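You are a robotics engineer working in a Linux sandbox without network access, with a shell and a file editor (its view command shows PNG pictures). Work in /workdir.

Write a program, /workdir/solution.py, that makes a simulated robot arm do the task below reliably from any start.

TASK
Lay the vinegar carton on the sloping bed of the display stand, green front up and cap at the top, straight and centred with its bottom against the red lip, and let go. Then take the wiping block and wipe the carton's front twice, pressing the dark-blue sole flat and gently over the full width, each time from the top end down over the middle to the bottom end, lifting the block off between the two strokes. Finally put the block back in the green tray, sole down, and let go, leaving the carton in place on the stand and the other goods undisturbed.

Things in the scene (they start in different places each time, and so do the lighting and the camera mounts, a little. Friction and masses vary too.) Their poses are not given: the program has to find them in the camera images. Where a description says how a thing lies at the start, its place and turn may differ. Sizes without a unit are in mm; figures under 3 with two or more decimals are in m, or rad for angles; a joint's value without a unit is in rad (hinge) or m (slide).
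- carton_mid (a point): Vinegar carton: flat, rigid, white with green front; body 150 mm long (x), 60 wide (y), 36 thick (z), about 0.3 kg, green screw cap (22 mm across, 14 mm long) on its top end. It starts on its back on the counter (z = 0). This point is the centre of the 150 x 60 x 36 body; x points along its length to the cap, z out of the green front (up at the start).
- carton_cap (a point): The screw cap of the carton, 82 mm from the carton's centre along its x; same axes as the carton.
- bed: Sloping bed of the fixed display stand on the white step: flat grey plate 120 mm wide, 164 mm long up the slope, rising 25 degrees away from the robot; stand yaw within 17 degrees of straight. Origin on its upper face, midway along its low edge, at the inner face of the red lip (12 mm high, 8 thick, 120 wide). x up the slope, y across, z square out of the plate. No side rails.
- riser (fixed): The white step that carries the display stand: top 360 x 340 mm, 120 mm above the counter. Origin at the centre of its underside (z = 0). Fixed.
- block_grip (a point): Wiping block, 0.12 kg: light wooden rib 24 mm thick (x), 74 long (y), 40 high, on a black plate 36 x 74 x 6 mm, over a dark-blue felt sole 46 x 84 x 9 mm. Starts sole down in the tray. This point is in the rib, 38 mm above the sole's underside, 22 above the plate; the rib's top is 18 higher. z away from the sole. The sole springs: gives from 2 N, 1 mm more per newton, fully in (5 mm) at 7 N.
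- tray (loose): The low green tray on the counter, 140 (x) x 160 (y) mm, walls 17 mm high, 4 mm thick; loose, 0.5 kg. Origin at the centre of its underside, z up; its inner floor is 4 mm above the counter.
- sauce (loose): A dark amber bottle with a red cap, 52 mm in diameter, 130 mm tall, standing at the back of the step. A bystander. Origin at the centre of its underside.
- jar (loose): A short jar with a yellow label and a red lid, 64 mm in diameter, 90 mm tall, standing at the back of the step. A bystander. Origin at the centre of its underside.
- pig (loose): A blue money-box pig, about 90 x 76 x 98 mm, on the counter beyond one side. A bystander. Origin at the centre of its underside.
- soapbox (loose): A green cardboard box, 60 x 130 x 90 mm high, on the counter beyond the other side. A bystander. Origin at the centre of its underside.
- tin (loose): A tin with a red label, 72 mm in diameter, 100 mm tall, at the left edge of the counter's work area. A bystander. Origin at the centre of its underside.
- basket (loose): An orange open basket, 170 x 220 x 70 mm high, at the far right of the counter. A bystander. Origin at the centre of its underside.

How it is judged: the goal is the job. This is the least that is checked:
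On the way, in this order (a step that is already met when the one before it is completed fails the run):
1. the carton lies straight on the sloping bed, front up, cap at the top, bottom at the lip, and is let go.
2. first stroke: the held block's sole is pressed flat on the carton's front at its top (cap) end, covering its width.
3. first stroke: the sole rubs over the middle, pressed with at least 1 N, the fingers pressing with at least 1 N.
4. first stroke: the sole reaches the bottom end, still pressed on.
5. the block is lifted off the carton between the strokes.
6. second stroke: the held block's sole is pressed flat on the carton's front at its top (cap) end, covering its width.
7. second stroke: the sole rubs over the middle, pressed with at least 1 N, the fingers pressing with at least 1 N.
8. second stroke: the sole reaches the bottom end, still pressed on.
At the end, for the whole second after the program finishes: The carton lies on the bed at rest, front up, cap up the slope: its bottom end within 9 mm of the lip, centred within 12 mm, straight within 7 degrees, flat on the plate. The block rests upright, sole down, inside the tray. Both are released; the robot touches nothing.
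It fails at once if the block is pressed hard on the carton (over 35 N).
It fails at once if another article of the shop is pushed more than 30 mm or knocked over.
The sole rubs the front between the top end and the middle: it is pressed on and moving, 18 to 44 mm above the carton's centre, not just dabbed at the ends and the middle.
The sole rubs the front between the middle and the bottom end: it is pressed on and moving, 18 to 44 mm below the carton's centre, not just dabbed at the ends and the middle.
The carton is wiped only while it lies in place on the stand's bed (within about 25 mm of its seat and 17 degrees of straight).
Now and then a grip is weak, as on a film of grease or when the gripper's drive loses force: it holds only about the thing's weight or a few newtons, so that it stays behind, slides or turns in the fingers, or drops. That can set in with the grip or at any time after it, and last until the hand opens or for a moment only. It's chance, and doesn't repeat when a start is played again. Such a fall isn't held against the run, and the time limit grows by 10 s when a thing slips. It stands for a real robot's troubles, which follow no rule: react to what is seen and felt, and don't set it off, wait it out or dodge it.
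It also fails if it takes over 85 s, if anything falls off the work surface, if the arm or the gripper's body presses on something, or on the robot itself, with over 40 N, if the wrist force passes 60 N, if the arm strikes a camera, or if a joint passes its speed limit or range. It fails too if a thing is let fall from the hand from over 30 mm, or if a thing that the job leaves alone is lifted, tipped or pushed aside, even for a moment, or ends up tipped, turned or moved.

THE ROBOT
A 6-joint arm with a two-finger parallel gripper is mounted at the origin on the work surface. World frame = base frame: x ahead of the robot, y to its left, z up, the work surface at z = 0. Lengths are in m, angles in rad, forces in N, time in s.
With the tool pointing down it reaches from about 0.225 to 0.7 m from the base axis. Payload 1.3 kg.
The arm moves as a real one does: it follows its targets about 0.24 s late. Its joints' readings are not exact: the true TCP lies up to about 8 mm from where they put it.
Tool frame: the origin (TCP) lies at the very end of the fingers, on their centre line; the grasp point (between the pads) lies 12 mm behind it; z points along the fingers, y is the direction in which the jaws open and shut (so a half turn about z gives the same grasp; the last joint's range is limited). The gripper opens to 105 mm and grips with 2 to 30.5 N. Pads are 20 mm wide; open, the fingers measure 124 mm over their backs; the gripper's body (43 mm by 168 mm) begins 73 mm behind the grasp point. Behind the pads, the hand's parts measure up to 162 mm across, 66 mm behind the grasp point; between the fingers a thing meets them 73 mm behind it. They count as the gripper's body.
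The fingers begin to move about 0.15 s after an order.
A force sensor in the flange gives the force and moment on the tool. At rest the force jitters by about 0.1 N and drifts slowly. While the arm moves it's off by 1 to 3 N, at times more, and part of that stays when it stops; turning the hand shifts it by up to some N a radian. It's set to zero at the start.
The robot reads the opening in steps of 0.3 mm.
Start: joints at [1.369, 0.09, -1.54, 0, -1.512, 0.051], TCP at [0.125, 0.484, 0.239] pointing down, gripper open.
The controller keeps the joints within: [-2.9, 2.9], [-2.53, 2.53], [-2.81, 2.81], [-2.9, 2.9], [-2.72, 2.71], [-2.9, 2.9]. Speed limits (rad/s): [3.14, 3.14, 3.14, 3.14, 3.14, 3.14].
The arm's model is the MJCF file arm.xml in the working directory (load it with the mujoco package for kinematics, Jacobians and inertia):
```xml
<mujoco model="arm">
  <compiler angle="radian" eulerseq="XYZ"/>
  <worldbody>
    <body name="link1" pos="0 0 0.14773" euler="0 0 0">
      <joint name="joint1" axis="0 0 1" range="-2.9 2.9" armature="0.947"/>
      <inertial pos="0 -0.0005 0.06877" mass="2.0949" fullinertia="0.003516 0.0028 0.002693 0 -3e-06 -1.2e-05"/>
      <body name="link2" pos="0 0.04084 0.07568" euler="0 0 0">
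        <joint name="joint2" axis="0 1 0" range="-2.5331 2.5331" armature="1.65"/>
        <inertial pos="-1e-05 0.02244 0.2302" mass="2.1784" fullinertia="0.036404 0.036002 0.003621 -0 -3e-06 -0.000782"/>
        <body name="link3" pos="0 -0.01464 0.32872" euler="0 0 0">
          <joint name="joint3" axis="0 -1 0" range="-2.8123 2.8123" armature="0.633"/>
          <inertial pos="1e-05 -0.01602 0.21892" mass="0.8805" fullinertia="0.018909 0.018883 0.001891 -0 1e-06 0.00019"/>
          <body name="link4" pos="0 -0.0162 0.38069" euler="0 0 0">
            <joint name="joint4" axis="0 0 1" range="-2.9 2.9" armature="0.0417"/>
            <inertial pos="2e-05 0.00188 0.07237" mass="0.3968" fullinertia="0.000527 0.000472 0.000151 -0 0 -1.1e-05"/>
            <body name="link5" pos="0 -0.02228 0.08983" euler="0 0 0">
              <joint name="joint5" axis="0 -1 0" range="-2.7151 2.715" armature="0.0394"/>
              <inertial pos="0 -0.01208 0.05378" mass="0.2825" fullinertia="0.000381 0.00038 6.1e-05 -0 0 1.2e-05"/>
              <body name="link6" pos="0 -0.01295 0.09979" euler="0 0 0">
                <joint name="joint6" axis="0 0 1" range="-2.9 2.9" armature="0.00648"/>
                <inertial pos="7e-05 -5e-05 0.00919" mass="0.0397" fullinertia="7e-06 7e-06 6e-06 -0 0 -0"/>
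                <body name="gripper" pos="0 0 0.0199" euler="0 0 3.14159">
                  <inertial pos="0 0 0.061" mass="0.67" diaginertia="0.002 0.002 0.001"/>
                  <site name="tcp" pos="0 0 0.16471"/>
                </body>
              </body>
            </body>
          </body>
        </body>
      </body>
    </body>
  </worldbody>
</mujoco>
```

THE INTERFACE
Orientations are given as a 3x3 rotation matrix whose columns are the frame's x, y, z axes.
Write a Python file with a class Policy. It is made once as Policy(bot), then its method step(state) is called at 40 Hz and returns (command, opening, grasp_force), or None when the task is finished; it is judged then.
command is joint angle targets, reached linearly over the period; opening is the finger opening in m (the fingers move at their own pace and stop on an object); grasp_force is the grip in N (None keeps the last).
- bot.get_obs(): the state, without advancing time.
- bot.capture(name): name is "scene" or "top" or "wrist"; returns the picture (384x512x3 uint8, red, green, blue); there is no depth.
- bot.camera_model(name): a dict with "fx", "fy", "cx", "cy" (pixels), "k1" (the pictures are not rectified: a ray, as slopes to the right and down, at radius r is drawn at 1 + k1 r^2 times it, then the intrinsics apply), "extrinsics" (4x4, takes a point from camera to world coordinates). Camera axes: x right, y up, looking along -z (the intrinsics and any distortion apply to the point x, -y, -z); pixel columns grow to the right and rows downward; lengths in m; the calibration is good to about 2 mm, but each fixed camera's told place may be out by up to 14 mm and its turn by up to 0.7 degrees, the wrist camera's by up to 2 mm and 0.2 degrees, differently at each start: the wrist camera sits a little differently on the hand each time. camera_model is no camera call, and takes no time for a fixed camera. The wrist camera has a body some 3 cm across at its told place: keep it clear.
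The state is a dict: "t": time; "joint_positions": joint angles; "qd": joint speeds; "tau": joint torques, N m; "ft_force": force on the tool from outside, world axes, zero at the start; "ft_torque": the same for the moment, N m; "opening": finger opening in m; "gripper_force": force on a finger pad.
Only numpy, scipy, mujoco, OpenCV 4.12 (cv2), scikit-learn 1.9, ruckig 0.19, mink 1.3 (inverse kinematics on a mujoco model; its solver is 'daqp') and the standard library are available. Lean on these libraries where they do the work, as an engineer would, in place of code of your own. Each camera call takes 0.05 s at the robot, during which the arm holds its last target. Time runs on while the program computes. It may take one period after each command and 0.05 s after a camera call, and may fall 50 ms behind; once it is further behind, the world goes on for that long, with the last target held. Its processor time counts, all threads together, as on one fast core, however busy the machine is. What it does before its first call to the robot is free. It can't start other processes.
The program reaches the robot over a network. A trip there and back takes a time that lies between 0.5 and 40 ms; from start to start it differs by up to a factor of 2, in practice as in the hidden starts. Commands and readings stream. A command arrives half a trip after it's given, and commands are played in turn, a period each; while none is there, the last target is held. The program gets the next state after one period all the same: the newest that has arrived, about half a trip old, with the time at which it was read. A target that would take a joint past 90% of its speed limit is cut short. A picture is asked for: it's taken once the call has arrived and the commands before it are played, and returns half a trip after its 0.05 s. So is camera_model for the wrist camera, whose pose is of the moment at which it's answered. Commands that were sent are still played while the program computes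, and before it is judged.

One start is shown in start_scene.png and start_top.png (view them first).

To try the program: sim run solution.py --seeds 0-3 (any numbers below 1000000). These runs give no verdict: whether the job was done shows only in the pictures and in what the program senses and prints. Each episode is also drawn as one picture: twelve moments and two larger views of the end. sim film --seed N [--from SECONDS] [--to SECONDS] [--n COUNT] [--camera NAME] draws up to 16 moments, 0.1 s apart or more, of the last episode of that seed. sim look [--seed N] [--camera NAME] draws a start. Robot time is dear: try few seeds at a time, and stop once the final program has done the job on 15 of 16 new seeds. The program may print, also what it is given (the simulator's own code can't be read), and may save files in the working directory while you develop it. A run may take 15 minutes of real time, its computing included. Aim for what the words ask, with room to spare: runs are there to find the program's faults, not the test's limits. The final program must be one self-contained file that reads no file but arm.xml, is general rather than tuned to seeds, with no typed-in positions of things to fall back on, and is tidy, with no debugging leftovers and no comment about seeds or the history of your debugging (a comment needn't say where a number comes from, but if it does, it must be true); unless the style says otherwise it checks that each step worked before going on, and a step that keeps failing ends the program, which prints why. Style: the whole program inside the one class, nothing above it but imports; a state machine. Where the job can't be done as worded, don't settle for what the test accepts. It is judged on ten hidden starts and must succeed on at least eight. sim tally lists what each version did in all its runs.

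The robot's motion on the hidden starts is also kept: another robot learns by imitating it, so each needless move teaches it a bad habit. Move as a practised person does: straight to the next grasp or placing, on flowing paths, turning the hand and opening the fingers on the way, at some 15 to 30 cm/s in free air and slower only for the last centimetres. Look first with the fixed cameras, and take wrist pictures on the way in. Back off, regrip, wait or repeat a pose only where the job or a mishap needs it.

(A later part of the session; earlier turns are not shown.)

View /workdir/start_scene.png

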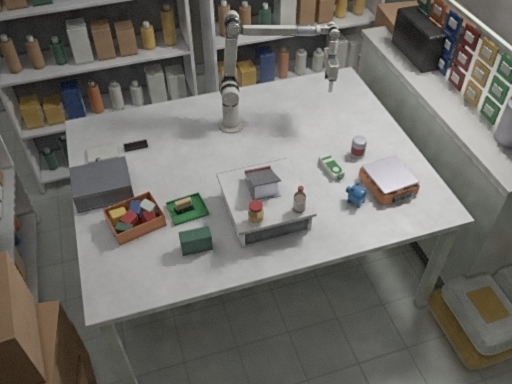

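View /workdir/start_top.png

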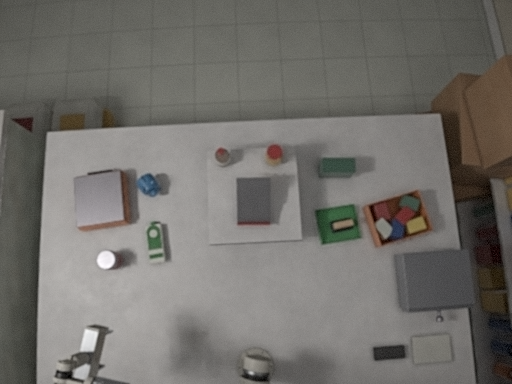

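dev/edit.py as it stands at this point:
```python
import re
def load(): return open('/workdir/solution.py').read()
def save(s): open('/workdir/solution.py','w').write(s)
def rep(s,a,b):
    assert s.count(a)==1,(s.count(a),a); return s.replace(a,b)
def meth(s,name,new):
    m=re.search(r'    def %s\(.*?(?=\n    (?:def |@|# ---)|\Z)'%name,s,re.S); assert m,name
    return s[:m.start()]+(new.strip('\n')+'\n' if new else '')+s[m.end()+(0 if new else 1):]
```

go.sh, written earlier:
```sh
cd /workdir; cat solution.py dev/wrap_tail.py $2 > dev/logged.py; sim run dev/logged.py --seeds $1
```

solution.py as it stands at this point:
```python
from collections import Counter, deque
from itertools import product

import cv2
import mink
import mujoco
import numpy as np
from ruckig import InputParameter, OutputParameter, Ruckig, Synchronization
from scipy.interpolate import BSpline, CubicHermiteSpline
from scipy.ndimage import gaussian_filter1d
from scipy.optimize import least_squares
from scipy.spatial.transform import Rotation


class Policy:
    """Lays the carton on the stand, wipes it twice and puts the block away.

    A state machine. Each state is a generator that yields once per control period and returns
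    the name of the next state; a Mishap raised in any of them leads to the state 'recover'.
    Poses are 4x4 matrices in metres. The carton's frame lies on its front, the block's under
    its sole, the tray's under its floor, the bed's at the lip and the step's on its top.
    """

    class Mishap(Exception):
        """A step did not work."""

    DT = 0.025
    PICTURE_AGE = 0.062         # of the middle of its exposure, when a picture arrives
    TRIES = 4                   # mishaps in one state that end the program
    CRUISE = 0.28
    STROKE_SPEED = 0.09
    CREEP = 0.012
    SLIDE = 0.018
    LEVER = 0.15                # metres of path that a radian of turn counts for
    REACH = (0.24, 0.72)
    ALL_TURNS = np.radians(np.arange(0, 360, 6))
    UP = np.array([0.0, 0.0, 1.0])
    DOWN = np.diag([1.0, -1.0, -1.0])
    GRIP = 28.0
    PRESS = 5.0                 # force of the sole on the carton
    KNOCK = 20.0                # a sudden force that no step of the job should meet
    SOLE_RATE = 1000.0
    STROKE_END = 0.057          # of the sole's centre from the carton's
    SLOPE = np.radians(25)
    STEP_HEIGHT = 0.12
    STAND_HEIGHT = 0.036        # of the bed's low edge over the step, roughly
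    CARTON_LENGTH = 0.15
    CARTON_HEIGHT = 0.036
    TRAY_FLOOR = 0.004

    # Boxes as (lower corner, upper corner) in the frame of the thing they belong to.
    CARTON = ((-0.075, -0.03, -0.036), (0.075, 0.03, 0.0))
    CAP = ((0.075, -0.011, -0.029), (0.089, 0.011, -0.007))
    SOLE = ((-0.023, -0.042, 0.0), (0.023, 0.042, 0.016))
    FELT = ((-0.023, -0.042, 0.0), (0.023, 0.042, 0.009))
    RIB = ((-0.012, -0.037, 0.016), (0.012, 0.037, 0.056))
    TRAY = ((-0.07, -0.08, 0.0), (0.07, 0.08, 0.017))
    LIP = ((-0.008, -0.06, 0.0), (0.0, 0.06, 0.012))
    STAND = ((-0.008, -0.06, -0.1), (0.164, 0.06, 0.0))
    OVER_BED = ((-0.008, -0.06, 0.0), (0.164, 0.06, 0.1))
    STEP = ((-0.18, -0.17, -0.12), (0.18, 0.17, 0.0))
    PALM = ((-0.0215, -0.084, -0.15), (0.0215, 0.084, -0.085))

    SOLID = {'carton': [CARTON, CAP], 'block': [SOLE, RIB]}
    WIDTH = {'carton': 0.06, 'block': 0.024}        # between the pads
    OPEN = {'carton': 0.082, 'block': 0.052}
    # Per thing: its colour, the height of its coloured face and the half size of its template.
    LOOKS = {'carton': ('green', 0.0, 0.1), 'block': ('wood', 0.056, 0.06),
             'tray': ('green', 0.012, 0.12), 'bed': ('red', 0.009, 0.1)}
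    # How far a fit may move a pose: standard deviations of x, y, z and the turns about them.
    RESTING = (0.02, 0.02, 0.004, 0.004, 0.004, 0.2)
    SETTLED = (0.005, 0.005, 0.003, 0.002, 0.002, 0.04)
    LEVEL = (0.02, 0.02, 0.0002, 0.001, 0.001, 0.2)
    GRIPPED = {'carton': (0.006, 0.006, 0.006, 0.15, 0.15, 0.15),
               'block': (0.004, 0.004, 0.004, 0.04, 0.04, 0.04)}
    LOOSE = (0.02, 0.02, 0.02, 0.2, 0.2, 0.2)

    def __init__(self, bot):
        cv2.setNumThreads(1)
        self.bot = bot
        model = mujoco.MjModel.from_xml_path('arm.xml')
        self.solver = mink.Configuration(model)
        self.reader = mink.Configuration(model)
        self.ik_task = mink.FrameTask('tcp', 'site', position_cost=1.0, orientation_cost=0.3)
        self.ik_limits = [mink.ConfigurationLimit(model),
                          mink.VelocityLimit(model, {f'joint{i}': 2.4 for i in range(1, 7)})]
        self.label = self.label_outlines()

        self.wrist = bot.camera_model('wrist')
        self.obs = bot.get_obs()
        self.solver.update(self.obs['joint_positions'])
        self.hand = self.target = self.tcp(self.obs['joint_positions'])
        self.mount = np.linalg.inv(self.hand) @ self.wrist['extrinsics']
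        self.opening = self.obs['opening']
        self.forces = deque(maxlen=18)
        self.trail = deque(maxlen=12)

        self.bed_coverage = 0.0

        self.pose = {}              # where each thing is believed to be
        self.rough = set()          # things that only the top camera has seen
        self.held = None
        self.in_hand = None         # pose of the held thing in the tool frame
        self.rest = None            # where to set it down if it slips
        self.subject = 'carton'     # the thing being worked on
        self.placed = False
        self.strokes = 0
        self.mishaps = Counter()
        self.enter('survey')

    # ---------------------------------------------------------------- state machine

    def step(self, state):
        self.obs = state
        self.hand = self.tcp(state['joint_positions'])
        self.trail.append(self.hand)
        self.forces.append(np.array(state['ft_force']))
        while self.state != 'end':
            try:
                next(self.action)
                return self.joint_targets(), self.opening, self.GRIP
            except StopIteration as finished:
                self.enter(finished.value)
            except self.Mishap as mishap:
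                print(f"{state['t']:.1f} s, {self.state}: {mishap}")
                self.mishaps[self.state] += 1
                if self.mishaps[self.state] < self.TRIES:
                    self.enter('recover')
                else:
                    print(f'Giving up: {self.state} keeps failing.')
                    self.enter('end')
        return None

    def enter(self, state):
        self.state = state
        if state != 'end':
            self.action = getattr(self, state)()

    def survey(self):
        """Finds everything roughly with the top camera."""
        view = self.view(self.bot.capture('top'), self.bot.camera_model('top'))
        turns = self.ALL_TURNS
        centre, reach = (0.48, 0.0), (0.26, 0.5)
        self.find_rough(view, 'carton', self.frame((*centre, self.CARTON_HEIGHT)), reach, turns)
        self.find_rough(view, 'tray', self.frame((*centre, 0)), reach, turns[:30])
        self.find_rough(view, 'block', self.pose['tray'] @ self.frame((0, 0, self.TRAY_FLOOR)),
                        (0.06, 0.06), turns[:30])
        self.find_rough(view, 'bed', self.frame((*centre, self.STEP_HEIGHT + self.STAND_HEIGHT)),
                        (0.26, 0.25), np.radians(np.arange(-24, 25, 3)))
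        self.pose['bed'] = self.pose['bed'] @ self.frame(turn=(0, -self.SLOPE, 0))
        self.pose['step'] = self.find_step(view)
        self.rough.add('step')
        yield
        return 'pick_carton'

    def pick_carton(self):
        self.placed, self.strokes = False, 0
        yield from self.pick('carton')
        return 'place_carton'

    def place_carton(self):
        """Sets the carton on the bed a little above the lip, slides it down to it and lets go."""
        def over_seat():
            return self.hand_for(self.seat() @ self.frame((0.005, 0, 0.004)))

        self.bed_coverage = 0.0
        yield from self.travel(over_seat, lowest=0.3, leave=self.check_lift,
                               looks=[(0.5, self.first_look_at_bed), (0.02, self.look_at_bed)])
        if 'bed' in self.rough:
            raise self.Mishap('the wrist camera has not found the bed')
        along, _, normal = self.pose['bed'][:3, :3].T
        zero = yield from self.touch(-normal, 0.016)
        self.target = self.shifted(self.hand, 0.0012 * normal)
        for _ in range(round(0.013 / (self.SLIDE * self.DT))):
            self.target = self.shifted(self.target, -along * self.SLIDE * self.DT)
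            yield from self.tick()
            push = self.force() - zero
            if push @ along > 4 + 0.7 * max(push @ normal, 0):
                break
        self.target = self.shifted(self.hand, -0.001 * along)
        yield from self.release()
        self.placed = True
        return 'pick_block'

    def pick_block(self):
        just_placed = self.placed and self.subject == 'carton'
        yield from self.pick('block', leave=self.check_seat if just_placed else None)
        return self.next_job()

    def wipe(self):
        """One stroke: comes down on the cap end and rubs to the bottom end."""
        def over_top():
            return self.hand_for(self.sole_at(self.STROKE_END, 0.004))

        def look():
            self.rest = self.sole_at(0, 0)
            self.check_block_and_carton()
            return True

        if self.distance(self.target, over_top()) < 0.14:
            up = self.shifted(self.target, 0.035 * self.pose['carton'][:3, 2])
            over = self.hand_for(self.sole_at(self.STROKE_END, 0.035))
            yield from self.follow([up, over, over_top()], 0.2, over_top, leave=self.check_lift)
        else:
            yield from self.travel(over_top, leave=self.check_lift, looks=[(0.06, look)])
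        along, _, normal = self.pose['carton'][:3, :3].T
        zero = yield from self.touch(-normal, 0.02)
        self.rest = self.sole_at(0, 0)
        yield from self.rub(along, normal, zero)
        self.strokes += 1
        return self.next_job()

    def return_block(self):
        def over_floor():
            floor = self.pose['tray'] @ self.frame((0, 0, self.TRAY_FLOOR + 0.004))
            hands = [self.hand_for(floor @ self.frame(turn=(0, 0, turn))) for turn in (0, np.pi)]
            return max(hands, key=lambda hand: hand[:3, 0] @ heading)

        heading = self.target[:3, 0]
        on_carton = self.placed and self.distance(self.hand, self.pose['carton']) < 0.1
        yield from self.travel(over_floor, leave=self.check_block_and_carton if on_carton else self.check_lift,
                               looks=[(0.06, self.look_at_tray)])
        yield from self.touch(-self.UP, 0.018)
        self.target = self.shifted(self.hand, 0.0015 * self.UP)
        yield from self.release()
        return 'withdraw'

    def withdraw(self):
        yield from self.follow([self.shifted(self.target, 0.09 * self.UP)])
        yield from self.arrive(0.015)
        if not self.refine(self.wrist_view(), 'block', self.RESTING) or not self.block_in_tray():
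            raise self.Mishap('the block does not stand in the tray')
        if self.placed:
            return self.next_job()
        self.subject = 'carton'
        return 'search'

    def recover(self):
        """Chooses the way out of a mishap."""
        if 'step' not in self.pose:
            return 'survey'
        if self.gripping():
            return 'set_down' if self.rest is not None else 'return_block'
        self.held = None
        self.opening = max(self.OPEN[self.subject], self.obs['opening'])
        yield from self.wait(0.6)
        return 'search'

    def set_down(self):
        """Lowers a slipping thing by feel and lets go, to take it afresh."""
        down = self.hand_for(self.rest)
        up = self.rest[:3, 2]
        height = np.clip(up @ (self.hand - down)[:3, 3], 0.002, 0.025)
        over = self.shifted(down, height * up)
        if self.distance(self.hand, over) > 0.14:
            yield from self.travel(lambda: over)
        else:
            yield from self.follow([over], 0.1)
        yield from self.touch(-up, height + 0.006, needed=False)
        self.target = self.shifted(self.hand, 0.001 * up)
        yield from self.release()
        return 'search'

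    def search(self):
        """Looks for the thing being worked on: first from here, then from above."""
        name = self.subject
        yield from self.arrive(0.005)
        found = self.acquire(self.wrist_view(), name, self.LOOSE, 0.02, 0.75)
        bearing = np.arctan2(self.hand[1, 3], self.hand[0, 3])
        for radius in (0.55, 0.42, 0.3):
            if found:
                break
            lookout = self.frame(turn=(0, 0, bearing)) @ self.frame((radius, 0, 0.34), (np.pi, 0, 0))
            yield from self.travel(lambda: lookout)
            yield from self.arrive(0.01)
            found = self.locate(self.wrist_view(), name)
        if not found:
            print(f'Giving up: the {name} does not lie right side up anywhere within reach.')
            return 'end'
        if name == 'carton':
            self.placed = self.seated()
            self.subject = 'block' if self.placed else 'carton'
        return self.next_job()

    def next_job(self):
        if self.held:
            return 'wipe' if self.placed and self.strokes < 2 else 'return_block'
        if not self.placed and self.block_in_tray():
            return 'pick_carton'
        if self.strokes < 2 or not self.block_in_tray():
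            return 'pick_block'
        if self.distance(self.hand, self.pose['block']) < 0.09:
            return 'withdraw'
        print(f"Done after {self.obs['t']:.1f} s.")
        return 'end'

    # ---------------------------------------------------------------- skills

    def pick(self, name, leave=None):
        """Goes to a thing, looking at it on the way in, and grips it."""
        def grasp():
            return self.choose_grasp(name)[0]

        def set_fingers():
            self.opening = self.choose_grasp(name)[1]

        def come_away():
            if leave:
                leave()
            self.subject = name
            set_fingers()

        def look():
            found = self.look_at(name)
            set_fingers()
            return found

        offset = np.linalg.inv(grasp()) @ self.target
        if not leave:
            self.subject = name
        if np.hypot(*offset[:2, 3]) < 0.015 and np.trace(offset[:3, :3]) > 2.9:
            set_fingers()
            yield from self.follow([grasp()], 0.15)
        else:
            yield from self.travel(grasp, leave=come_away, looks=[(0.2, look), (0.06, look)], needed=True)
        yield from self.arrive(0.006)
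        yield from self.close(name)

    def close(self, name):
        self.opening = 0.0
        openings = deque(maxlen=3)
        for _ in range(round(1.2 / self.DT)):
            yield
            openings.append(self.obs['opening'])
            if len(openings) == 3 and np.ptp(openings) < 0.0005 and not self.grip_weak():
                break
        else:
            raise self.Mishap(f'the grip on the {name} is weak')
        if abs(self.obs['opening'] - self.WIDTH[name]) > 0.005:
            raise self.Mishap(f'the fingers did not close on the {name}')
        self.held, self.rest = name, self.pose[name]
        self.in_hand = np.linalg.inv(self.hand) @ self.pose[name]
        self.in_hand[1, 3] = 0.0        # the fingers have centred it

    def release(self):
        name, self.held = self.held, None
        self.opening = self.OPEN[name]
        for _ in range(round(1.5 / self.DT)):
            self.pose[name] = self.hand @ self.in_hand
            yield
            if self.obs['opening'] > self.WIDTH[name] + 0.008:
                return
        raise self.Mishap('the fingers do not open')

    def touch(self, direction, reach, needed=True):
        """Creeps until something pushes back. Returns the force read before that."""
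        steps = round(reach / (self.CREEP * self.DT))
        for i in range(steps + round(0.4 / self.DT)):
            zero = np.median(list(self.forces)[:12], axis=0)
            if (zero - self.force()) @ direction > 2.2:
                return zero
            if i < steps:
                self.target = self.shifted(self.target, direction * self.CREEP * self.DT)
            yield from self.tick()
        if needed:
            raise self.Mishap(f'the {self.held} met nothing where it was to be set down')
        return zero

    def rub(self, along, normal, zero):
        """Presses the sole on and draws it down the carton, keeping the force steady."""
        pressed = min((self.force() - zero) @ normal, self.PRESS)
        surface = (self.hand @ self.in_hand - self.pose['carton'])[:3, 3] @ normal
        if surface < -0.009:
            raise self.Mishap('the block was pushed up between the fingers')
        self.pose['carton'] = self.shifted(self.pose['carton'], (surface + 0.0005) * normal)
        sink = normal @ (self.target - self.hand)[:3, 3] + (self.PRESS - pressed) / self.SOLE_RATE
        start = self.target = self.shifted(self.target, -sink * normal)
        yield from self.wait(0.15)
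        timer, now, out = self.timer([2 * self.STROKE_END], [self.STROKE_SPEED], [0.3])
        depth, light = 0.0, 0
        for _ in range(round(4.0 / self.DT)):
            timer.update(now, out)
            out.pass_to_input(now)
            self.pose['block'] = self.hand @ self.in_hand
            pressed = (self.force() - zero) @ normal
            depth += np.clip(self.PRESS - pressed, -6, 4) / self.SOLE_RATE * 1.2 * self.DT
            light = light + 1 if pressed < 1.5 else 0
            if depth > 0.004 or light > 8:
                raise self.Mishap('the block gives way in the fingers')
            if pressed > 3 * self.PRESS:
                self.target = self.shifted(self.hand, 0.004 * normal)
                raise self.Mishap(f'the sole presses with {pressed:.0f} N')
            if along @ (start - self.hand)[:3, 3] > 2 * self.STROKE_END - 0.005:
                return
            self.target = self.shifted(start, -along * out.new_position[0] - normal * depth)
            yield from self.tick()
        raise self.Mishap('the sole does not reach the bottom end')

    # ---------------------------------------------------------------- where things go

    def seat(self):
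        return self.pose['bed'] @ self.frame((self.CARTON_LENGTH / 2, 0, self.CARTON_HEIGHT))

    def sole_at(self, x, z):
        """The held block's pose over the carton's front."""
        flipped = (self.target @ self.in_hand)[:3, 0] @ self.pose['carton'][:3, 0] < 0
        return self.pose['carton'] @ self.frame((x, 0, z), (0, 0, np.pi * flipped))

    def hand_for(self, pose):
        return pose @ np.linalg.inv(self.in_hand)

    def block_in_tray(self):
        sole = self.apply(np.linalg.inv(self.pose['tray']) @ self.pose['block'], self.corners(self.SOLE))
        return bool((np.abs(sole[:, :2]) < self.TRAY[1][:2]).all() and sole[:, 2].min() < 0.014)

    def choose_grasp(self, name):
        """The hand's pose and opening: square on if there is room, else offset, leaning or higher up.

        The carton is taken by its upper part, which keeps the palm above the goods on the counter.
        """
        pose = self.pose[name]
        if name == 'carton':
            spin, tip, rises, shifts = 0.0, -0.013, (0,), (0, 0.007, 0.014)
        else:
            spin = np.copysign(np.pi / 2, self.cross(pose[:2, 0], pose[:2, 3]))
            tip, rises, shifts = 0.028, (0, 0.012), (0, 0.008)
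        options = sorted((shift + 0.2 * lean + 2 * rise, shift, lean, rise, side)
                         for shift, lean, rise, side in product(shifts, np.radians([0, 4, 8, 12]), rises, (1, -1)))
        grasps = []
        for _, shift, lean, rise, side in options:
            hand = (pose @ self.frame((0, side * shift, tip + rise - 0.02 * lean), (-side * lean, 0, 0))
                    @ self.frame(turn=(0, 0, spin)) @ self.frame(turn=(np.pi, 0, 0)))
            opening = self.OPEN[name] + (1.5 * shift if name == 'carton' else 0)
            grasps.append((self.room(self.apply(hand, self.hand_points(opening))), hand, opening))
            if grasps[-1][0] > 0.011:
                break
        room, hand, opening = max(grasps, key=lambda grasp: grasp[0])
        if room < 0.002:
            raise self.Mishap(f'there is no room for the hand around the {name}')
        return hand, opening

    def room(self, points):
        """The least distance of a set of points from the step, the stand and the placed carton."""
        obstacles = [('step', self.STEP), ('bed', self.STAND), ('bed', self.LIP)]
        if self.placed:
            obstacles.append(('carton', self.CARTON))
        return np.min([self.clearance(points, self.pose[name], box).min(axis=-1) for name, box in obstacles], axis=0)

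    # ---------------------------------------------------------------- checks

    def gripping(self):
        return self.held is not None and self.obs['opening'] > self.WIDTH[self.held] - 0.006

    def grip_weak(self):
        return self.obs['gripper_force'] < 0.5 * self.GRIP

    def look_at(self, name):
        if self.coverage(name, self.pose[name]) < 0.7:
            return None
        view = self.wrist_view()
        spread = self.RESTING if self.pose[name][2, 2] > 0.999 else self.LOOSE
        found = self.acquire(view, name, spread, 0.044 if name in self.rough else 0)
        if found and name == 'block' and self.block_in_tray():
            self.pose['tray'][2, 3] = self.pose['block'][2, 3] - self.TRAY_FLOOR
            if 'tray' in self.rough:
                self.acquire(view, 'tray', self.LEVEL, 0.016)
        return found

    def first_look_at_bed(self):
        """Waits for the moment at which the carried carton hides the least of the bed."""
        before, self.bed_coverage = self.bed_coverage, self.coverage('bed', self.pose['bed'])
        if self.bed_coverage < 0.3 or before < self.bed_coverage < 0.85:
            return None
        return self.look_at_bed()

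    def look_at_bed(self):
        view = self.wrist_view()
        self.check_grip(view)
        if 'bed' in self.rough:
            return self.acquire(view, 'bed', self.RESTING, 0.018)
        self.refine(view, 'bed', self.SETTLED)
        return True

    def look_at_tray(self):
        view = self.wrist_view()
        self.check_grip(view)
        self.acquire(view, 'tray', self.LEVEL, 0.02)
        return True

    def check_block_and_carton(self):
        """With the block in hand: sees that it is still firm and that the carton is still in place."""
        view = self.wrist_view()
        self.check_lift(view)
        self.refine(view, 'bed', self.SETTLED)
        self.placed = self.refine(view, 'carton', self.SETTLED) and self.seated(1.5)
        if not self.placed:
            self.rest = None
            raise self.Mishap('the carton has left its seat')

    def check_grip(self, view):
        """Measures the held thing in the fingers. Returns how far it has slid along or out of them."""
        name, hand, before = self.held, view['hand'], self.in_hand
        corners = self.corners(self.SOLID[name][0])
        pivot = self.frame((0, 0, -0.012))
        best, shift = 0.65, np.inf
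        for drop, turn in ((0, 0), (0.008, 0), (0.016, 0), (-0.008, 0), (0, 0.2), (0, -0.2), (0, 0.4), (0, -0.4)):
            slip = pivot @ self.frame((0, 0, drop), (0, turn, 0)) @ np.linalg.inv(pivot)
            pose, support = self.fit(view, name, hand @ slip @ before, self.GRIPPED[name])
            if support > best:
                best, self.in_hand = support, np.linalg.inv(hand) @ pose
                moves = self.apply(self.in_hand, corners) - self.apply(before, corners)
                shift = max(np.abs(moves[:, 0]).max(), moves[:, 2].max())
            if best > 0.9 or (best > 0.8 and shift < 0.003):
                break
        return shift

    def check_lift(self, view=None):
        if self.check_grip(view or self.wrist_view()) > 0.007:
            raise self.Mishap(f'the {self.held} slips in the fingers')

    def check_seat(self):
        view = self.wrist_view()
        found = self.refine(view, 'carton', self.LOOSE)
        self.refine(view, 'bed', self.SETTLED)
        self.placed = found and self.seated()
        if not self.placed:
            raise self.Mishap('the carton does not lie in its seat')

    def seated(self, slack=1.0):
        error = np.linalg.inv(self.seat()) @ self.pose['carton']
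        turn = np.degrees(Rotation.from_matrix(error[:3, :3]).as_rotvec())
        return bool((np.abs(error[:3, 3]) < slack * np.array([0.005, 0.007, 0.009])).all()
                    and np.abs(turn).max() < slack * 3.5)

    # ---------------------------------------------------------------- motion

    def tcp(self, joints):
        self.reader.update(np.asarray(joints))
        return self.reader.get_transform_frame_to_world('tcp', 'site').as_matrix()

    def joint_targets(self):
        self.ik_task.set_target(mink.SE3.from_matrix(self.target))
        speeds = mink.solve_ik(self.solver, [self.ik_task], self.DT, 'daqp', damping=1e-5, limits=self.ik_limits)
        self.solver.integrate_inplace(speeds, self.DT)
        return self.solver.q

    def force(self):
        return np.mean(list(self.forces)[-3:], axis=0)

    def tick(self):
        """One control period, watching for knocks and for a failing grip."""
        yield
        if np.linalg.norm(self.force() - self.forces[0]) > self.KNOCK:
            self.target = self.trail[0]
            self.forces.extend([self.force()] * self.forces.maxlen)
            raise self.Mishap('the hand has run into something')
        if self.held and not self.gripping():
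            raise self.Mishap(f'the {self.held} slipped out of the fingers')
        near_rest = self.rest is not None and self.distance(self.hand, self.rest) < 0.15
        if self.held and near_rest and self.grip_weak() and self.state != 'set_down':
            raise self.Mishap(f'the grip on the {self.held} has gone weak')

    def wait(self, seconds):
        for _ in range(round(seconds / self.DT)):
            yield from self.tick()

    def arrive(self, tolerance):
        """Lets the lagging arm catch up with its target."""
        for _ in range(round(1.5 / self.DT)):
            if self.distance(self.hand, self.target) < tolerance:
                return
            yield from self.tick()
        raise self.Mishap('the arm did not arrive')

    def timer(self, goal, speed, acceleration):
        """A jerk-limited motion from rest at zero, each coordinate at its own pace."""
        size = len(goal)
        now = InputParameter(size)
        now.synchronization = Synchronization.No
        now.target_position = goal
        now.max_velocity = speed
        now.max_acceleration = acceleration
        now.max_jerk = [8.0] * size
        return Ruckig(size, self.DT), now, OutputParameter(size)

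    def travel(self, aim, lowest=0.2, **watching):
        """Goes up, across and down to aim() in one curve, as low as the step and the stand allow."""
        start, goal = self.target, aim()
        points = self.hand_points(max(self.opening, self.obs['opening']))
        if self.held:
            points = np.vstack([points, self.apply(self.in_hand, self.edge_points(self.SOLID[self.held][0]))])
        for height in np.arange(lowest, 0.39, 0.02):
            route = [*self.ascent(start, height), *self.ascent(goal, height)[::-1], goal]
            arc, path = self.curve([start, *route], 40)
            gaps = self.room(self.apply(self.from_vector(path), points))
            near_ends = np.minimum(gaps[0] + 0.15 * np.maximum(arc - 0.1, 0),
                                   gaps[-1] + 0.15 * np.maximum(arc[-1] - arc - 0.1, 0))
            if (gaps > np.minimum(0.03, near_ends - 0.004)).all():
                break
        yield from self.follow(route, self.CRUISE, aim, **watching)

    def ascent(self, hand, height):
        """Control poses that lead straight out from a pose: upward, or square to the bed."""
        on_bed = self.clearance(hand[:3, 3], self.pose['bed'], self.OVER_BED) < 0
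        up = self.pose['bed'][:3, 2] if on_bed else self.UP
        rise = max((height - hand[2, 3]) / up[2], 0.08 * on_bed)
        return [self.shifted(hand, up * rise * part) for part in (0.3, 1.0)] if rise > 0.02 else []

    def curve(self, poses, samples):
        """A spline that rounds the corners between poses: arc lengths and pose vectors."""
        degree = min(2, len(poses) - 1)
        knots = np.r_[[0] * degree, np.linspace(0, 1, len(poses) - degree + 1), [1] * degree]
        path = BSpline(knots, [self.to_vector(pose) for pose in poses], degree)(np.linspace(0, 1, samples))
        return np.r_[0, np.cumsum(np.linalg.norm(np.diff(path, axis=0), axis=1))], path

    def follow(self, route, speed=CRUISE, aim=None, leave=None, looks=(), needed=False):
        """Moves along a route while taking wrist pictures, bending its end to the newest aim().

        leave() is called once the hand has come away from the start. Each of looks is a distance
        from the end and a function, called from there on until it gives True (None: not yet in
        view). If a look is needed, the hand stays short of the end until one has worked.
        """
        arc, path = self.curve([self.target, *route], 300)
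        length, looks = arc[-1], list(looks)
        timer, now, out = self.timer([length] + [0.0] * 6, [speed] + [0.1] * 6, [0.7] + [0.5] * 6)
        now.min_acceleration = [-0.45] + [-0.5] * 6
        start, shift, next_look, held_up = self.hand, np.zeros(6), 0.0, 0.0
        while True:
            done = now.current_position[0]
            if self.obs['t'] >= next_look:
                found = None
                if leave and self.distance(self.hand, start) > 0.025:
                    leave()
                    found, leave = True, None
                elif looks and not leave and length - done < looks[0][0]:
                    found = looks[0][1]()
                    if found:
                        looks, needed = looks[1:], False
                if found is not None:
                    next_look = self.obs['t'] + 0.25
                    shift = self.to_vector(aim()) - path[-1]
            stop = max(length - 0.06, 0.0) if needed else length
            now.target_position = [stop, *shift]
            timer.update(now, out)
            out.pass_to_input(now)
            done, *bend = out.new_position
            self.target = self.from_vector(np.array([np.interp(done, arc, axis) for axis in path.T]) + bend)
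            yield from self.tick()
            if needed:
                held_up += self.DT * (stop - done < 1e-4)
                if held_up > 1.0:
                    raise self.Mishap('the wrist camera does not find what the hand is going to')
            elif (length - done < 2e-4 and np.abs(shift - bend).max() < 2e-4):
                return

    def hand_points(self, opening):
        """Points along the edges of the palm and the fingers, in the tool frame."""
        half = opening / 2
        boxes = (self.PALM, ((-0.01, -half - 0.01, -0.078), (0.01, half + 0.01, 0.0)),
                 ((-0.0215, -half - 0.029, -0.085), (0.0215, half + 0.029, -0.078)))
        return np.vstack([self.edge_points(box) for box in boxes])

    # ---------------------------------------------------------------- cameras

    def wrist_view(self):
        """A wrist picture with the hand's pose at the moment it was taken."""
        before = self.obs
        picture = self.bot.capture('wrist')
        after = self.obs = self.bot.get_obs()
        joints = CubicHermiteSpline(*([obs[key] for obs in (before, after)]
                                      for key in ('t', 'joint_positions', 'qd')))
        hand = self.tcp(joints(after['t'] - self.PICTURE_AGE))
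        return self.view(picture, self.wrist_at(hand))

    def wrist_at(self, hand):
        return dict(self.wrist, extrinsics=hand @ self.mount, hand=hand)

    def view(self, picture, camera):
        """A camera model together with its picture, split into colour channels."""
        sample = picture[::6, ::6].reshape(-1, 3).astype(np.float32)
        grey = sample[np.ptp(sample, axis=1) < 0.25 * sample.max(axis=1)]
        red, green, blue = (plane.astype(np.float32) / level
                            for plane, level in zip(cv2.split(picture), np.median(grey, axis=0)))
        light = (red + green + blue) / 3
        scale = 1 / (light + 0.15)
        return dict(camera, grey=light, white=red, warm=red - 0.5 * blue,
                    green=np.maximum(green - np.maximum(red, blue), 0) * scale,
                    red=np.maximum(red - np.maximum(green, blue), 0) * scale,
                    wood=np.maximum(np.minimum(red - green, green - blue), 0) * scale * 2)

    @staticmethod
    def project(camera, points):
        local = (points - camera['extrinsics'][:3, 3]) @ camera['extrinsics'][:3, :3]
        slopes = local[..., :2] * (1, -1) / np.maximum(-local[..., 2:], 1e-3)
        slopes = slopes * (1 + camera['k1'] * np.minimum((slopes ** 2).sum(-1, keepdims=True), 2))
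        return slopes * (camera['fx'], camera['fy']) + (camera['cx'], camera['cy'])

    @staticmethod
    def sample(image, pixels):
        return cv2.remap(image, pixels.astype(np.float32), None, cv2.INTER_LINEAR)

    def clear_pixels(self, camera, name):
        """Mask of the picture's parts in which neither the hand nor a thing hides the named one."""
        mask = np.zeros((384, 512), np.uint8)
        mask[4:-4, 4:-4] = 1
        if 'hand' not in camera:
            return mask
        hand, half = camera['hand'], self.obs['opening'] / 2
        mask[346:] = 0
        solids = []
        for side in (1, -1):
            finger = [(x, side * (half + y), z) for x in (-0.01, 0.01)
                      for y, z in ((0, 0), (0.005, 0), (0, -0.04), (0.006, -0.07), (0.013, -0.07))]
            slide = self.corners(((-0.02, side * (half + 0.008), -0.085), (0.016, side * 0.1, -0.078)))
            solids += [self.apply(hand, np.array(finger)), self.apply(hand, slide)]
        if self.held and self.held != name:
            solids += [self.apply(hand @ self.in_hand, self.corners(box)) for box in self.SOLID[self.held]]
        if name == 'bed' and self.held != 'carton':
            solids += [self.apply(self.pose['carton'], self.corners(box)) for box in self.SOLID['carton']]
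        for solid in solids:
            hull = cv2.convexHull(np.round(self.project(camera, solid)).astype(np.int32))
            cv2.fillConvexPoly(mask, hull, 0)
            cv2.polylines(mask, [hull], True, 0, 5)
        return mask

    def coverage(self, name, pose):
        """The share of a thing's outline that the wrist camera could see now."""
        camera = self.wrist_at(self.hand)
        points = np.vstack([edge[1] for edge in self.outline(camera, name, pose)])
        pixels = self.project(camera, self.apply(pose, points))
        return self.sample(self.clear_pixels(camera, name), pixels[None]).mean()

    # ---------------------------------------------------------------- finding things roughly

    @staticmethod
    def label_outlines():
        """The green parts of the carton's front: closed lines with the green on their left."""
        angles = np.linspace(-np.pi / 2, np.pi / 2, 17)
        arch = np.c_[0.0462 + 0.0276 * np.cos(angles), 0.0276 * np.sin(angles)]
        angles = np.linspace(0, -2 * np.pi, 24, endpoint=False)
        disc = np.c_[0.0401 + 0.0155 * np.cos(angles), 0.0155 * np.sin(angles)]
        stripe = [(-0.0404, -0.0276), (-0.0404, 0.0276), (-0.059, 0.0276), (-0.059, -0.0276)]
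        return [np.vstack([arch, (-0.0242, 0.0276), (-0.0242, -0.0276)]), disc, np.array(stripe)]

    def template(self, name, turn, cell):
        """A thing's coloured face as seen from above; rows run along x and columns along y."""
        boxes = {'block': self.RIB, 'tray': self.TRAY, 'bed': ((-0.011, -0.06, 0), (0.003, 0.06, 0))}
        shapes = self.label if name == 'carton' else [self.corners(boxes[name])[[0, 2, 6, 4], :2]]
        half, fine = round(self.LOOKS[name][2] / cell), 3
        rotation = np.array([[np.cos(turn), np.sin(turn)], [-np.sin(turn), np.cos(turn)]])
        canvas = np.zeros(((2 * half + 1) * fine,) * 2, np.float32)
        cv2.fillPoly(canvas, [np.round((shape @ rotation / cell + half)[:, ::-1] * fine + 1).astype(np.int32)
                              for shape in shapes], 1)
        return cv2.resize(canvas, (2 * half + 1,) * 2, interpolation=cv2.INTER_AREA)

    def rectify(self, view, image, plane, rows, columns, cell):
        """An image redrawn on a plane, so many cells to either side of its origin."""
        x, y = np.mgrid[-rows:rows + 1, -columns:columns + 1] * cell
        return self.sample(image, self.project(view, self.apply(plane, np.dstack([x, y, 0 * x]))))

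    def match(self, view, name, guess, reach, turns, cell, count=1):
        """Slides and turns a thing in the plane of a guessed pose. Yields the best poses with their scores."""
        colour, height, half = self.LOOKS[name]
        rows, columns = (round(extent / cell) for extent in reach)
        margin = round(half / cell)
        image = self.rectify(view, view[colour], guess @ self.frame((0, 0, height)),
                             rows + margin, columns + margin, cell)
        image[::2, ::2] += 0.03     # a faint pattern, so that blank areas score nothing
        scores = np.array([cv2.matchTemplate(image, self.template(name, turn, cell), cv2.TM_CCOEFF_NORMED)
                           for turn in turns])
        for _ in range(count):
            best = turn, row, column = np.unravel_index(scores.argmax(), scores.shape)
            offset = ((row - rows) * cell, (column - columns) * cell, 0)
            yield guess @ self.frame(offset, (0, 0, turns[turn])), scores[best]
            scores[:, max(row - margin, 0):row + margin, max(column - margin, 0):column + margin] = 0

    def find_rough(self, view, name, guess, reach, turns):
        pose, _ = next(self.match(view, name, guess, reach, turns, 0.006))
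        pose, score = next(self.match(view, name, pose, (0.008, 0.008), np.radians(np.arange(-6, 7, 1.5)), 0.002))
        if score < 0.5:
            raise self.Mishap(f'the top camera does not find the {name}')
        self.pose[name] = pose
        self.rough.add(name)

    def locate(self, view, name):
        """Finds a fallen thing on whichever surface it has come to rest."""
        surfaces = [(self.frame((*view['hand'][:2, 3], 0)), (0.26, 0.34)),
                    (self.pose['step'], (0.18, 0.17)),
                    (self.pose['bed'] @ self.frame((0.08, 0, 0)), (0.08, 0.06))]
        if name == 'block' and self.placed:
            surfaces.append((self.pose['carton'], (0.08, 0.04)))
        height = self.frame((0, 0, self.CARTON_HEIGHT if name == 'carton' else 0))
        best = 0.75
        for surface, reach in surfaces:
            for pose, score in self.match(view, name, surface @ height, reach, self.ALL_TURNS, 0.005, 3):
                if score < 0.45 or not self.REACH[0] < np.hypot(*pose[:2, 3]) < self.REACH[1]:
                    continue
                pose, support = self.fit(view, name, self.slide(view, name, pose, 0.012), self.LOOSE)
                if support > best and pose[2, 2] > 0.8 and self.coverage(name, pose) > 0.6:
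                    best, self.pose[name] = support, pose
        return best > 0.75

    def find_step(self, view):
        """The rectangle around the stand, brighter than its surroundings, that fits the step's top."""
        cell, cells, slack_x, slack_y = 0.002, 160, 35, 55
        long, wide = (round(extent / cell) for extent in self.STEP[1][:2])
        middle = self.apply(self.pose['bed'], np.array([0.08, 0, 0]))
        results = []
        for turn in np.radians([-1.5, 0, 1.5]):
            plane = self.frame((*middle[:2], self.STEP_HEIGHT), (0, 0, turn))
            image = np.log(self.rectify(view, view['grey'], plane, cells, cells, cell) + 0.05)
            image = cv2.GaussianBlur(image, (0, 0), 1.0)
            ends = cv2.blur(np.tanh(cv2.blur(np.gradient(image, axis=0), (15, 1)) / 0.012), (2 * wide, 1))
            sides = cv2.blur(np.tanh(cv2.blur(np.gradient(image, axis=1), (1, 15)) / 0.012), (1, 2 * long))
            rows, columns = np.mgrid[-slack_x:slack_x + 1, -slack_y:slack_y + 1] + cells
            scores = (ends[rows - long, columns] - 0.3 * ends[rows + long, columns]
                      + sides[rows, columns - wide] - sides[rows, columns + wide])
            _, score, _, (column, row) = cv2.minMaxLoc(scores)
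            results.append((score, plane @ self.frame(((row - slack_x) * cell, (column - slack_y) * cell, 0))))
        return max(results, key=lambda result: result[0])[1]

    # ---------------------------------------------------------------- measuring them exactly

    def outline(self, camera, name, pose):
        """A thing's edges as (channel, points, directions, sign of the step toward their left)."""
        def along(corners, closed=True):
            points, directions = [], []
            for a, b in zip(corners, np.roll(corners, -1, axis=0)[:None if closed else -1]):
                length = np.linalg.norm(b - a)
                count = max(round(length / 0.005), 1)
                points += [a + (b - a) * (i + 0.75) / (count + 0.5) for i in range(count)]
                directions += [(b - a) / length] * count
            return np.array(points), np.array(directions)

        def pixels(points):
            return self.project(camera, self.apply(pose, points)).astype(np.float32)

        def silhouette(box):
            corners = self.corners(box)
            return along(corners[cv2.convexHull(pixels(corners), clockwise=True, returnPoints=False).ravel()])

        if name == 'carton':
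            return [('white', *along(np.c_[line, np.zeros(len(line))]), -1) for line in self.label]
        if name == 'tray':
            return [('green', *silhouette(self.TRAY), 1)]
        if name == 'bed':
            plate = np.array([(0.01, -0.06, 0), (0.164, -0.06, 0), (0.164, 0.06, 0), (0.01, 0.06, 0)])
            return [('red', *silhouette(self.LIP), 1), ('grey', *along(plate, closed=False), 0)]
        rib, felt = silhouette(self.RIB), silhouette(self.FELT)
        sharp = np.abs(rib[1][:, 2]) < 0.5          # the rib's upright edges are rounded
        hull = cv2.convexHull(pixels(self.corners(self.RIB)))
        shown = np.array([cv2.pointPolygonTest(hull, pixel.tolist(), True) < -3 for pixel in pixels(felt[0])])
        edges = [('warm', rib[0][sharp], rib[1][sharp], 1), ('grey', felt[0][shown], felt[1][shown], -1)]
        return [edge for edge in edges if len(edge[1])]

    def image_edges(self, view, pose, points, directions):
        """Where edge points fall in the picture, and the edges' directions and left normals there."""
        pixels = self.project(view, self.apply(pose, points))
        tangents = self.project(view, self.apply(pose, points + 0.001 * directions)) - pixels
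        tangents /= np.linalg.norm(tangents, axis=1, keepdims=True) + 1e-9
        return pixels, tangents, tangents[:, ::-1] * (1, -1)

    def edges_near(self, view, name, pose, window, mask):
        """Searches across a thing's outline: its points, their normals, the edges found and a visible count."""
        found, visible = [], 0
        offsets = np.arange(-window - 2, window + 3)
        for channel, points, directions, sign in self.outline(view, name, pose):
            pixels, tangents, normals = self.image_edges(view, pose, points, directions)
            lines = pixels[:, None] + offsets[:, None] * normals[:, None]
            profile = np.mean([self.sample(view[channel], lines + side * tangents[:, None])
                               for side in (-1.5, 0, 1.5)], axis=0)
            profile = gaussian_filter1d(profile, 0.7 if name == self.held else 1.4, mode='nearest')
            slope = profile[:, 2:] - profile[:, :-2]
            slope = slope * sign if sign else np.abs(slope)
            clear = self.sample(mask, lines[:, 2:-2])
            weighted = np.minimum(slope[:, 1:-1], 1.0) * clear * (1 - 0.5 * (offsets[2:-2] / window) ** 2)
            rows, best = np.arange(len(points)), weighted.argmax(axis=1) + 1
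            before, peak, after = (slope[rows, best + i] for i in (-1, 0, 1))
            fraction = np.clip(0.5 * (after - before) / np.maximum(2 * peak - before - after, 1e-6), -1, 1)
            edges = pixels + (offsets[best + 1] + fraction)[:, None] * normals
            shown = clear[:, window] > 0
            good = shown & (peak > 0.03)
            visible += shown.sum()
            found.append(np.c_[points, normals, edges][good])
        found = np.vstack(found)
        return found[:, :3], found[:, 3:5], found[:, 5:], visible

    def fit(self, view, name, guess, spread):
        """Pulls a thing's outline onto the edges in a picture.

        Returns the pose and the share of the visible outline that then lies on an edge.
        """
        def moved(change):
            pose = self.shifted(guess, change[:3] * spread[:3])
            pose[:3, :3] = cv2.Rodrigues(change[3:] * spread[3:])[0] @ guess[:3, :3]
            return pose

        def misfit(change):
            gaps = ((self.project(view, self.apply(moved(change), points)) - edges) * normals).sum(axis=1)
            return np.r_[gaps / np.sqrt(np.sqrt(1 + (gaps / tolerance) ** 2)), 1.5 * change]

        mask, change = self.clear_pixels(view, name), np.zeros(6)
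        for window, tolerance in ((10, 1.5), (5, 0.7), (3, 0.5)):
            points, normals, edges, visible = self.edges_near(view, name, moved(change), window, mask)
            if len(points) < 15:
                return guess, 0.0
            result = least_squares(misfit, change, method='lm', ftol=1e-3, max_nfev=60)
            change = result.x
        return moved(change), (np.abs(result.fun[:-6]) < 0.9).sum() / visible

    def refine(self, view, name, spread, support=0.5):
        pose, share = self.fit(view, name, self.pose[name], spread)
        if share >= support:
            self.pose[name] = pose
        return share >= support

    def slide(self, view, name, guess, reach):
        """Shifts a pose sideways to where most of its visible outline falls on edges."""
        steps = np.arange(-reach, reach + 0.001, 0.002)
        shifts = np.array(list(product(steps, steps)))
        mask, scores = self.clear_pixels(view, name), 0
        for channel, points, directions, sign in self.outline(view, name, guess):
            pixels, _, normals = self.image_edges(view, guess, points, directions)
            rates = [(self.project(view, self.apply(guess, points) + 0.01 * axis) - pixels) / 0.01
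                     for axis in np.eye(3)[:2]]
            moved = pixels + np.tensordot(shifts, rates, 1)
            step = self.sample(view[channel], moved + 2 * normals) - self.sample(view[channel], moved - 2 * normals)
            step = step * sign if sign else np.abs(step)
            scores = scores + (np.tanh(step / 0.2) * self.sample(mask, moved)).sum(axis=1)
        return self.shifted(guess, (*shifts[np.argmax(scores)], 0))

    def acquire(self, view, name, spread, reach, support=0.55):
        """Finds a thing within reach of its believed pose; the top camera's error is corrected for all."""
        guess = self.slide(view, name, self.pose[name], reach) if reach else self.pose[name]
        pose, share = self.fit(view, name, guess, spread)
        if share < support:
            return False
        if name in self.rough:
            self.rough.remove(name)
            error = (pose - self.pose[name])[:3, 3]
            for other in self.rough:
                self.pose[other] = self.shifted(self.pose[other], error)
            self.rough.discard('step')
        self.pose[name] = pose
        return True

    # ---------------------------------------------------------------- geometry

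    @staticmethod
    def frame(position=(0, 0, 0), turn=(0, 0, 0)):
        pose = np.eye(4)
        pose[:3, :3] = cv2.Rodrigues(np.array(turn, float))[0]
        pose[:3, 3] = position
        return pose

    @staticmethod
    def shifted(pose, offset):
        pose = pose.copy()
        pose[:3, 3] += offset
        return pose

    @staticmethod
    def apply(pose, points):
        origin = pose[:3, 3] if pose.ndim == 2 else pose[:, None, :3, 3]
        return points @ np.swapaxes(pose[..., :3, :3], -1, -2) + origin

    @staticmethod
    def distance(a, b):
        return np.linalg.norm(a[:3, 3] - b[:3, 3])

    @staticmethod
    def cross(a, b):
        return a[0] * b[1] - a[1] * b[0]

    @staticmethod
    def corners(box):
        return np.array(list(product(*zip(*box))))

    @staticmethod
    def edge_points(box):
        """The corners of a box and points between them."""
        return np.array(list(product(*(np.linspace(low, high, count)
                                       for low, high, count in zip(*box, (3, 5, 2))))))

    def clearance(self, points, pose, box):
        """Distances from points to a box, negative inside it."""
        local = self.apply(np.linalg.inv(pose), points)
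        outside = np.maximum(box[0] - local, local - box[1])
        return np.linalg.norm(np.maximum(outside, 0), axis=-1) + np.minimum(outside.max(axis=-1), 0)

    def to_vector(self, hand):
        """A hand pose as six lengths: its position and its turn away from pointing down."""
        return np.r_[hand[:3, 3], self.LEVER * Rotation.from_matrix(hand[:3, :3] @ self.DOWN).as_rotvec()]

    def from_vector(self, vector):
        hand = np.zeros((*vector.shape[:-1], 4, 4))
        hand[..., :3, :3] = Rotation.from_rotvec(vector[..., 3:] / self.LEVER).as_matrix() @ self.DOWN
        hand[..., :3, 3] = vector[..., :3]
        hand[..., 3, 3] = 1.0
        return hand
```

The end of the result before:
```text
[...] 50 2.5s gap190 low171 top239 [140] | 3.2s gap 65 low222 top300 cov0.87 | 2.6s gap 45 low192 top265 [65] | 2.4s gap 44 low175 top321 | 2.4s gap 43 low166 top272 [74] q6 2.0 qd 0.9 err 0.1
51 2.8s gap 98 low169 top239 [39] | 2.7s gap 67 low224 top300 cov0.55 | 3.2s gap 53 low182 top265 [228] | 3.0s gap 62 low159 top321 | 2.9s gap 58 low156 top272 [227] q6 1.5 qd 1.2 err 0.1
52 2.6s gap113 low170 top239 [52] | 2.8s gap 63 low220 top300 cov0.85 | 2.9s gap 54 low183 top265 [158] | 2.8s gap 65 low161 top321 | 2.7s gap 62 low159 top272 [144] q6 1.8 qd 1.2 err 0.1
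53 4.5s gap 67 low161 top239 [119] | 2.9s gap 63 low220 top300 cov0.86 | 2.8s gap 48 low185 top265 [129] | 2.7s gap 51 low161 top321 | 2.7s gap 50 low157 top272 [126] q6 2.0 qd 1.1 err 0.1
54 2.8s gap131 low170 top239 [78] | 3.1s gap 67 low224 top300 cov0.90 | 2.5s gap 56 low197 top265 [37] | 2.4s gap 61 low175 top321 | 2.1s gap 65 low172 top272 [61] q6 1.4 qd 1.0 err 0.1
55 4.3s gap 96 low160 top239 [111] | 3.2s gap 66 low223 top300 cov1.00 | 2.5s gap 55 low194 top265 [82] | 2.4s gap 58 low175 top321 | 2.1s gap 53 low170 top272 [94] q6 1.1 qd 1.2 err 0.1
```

```bash
cd /workdir; cat > dev/e7.py <<'E'
from edit import *
s=load()
s=meth(s,'first_look_at_bed','''
    def first_look_at_bed(self):
        """Looks at the moment when the carried carton hides the least of the bed."""
        coverage = self.coverage('bed', self.pose['bed'])
        self.best_coverage = max(self.best_coverage, coverage)
        past_best = self.best_coverage > max(0.4, coverage + 0.03)
        return self.look_at_bed() if coverage > 0.8 or past_best else None
''')
s=s.replace('bed_coverage','best_coverage')
save(s)
E
python dev/e7.py; sed -i "s/^PLANS=.*/PLANS={'534+302':('place_carton',0,2.5),'492-355':('place_carton',0,0.75),'552-330':('wipe',0,1.7),'525-235':('return_block',0,2.1)}/" dev/fault.py; bash dev/go.sh 100-103 dev/fault.py | grep -v drawn
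```

```text
seed 100: ran (30.81 s, 0.11 s of it while the program computed)
  peaks (forces smoothed over 0.04 s; joint_speed as a share of its limit): {'wrist_N': 8.47, 'joint_speed': 0.21}
  printed:
    3.8 s, place_carton: the grip on the carton has gone weak
    inject ('place_carton', 0, 2.5) 6.2 [540.4, 327.8, 26.3, 28.2, -0.6, -179.8]
    6.4 s, place_carton: the grip on the carton has gone weak
    Done after 29.5 s.
    log 534+302 [(0.0, 'survey'), (0.2, 'pick_carton'), (3.7, 'place_carton'), (3.8, 'recover'), (3.8, 'set_down'), (5.3, 'search'), (5.4, 'pick_carton'), (6.2, 'place_carton'), (6.4, 'recover'), (6.4, 'set_down'), (7.3, 'search'), (7.4, 'pick_carton'), (8.0, 'place_carton'), (12.5, 'pick_block'), (16.2, 'wipe'), (21.2, 'wipe'), (25.0, 'return_block'), (28.5, 'withdraw'), (29.5, 'end')]
seed 101: ran (32.22 s, 0.12 s of it while the program computed)
  peaks (forces smoothed over 0.04 s; joint_speed as a share of its limit): {'wrist_N': 8.53, 'joint_speed': 0.28}
  printed:
    inject ('place_carton', 0, 0.75) 6.0 [487.7, -352.1, 95.0, 16.2, 0.3, -179.7]
    6.2 s, place_carton: the grip on the carton has gone weak
    6.7 s, set_down: the carton slipped out of the fingers
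    Done after 30.9 s.
    log 492-355 [(0.0, 'survey'), (0.2, 'pick_carton'), (5.3, 'place_carton'), (6.2, 'recover'), (6.2, 'set_down'), (6.7, 'recover'), (7.3, 'search'), (7.4, 'pick_carton'), (9.2, 'place_carton'), (14.1, 'pick_block'), (17.6, 'wipe'), (22.8, 'wipe'), (26.5, 'return_block'), (29.9, 'withdraw'), (30.9, 'end')]
seed 102: ran (22.49 s, 0.36 s of it while the program computed)
  peaks (forces smoothed over 0.04 s; joint_speed as a share of its limit): {'wrist_N': 9.12, 'joint_speed': 0.56}
  printed:
    inject ('wipe', 0, 1.7) 15.7 [533.1, 191.7, 280.6, 105.2, 0.8, 167.3]
    15.9 s, wipe: the block slips in the fingers
    16.4 s, set_down: the block slipped out of the fingers
    Giving up: the block does not lie right side up anywhere within reach.
    log 552-330 [(0.0, 'survey'), (0.2, 'pick_carton'), (5.4, 'place_carton'), (10.5, 'pick_block'), (13.9, 'wipe'), (16.0, 'recover'), (16.0, 'set_down'), (16.4, 'recover'), (17.0, 'search'), (21.1, 'end')]
seed 103: ran (27.93 s, 0.18 s of it while the program computed)
  peaks (forces smoothed over 0.04 s; joint_speed as a share of its limit): {'wrist_N': 8.25, 'joint_speed': 0.37}
  printed:
    inject ('return_block', 0, 2.1) 24.6 [489.5, 290.1, 92.4, 92.2, 0.8, -179.6]
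    Done after 26.6 s.
    log 525-235 [(0.0, 'survey'), (0.2, 'pick_carton'), (5.1, 'place_carton'), (10.0, 'pick_block'), (13.4, 'wipe'), (18.6, 'wipe'), (22.5, 'return_block'), (25.6, 'withdraw'), (26.6, 'end')]
4 run
```

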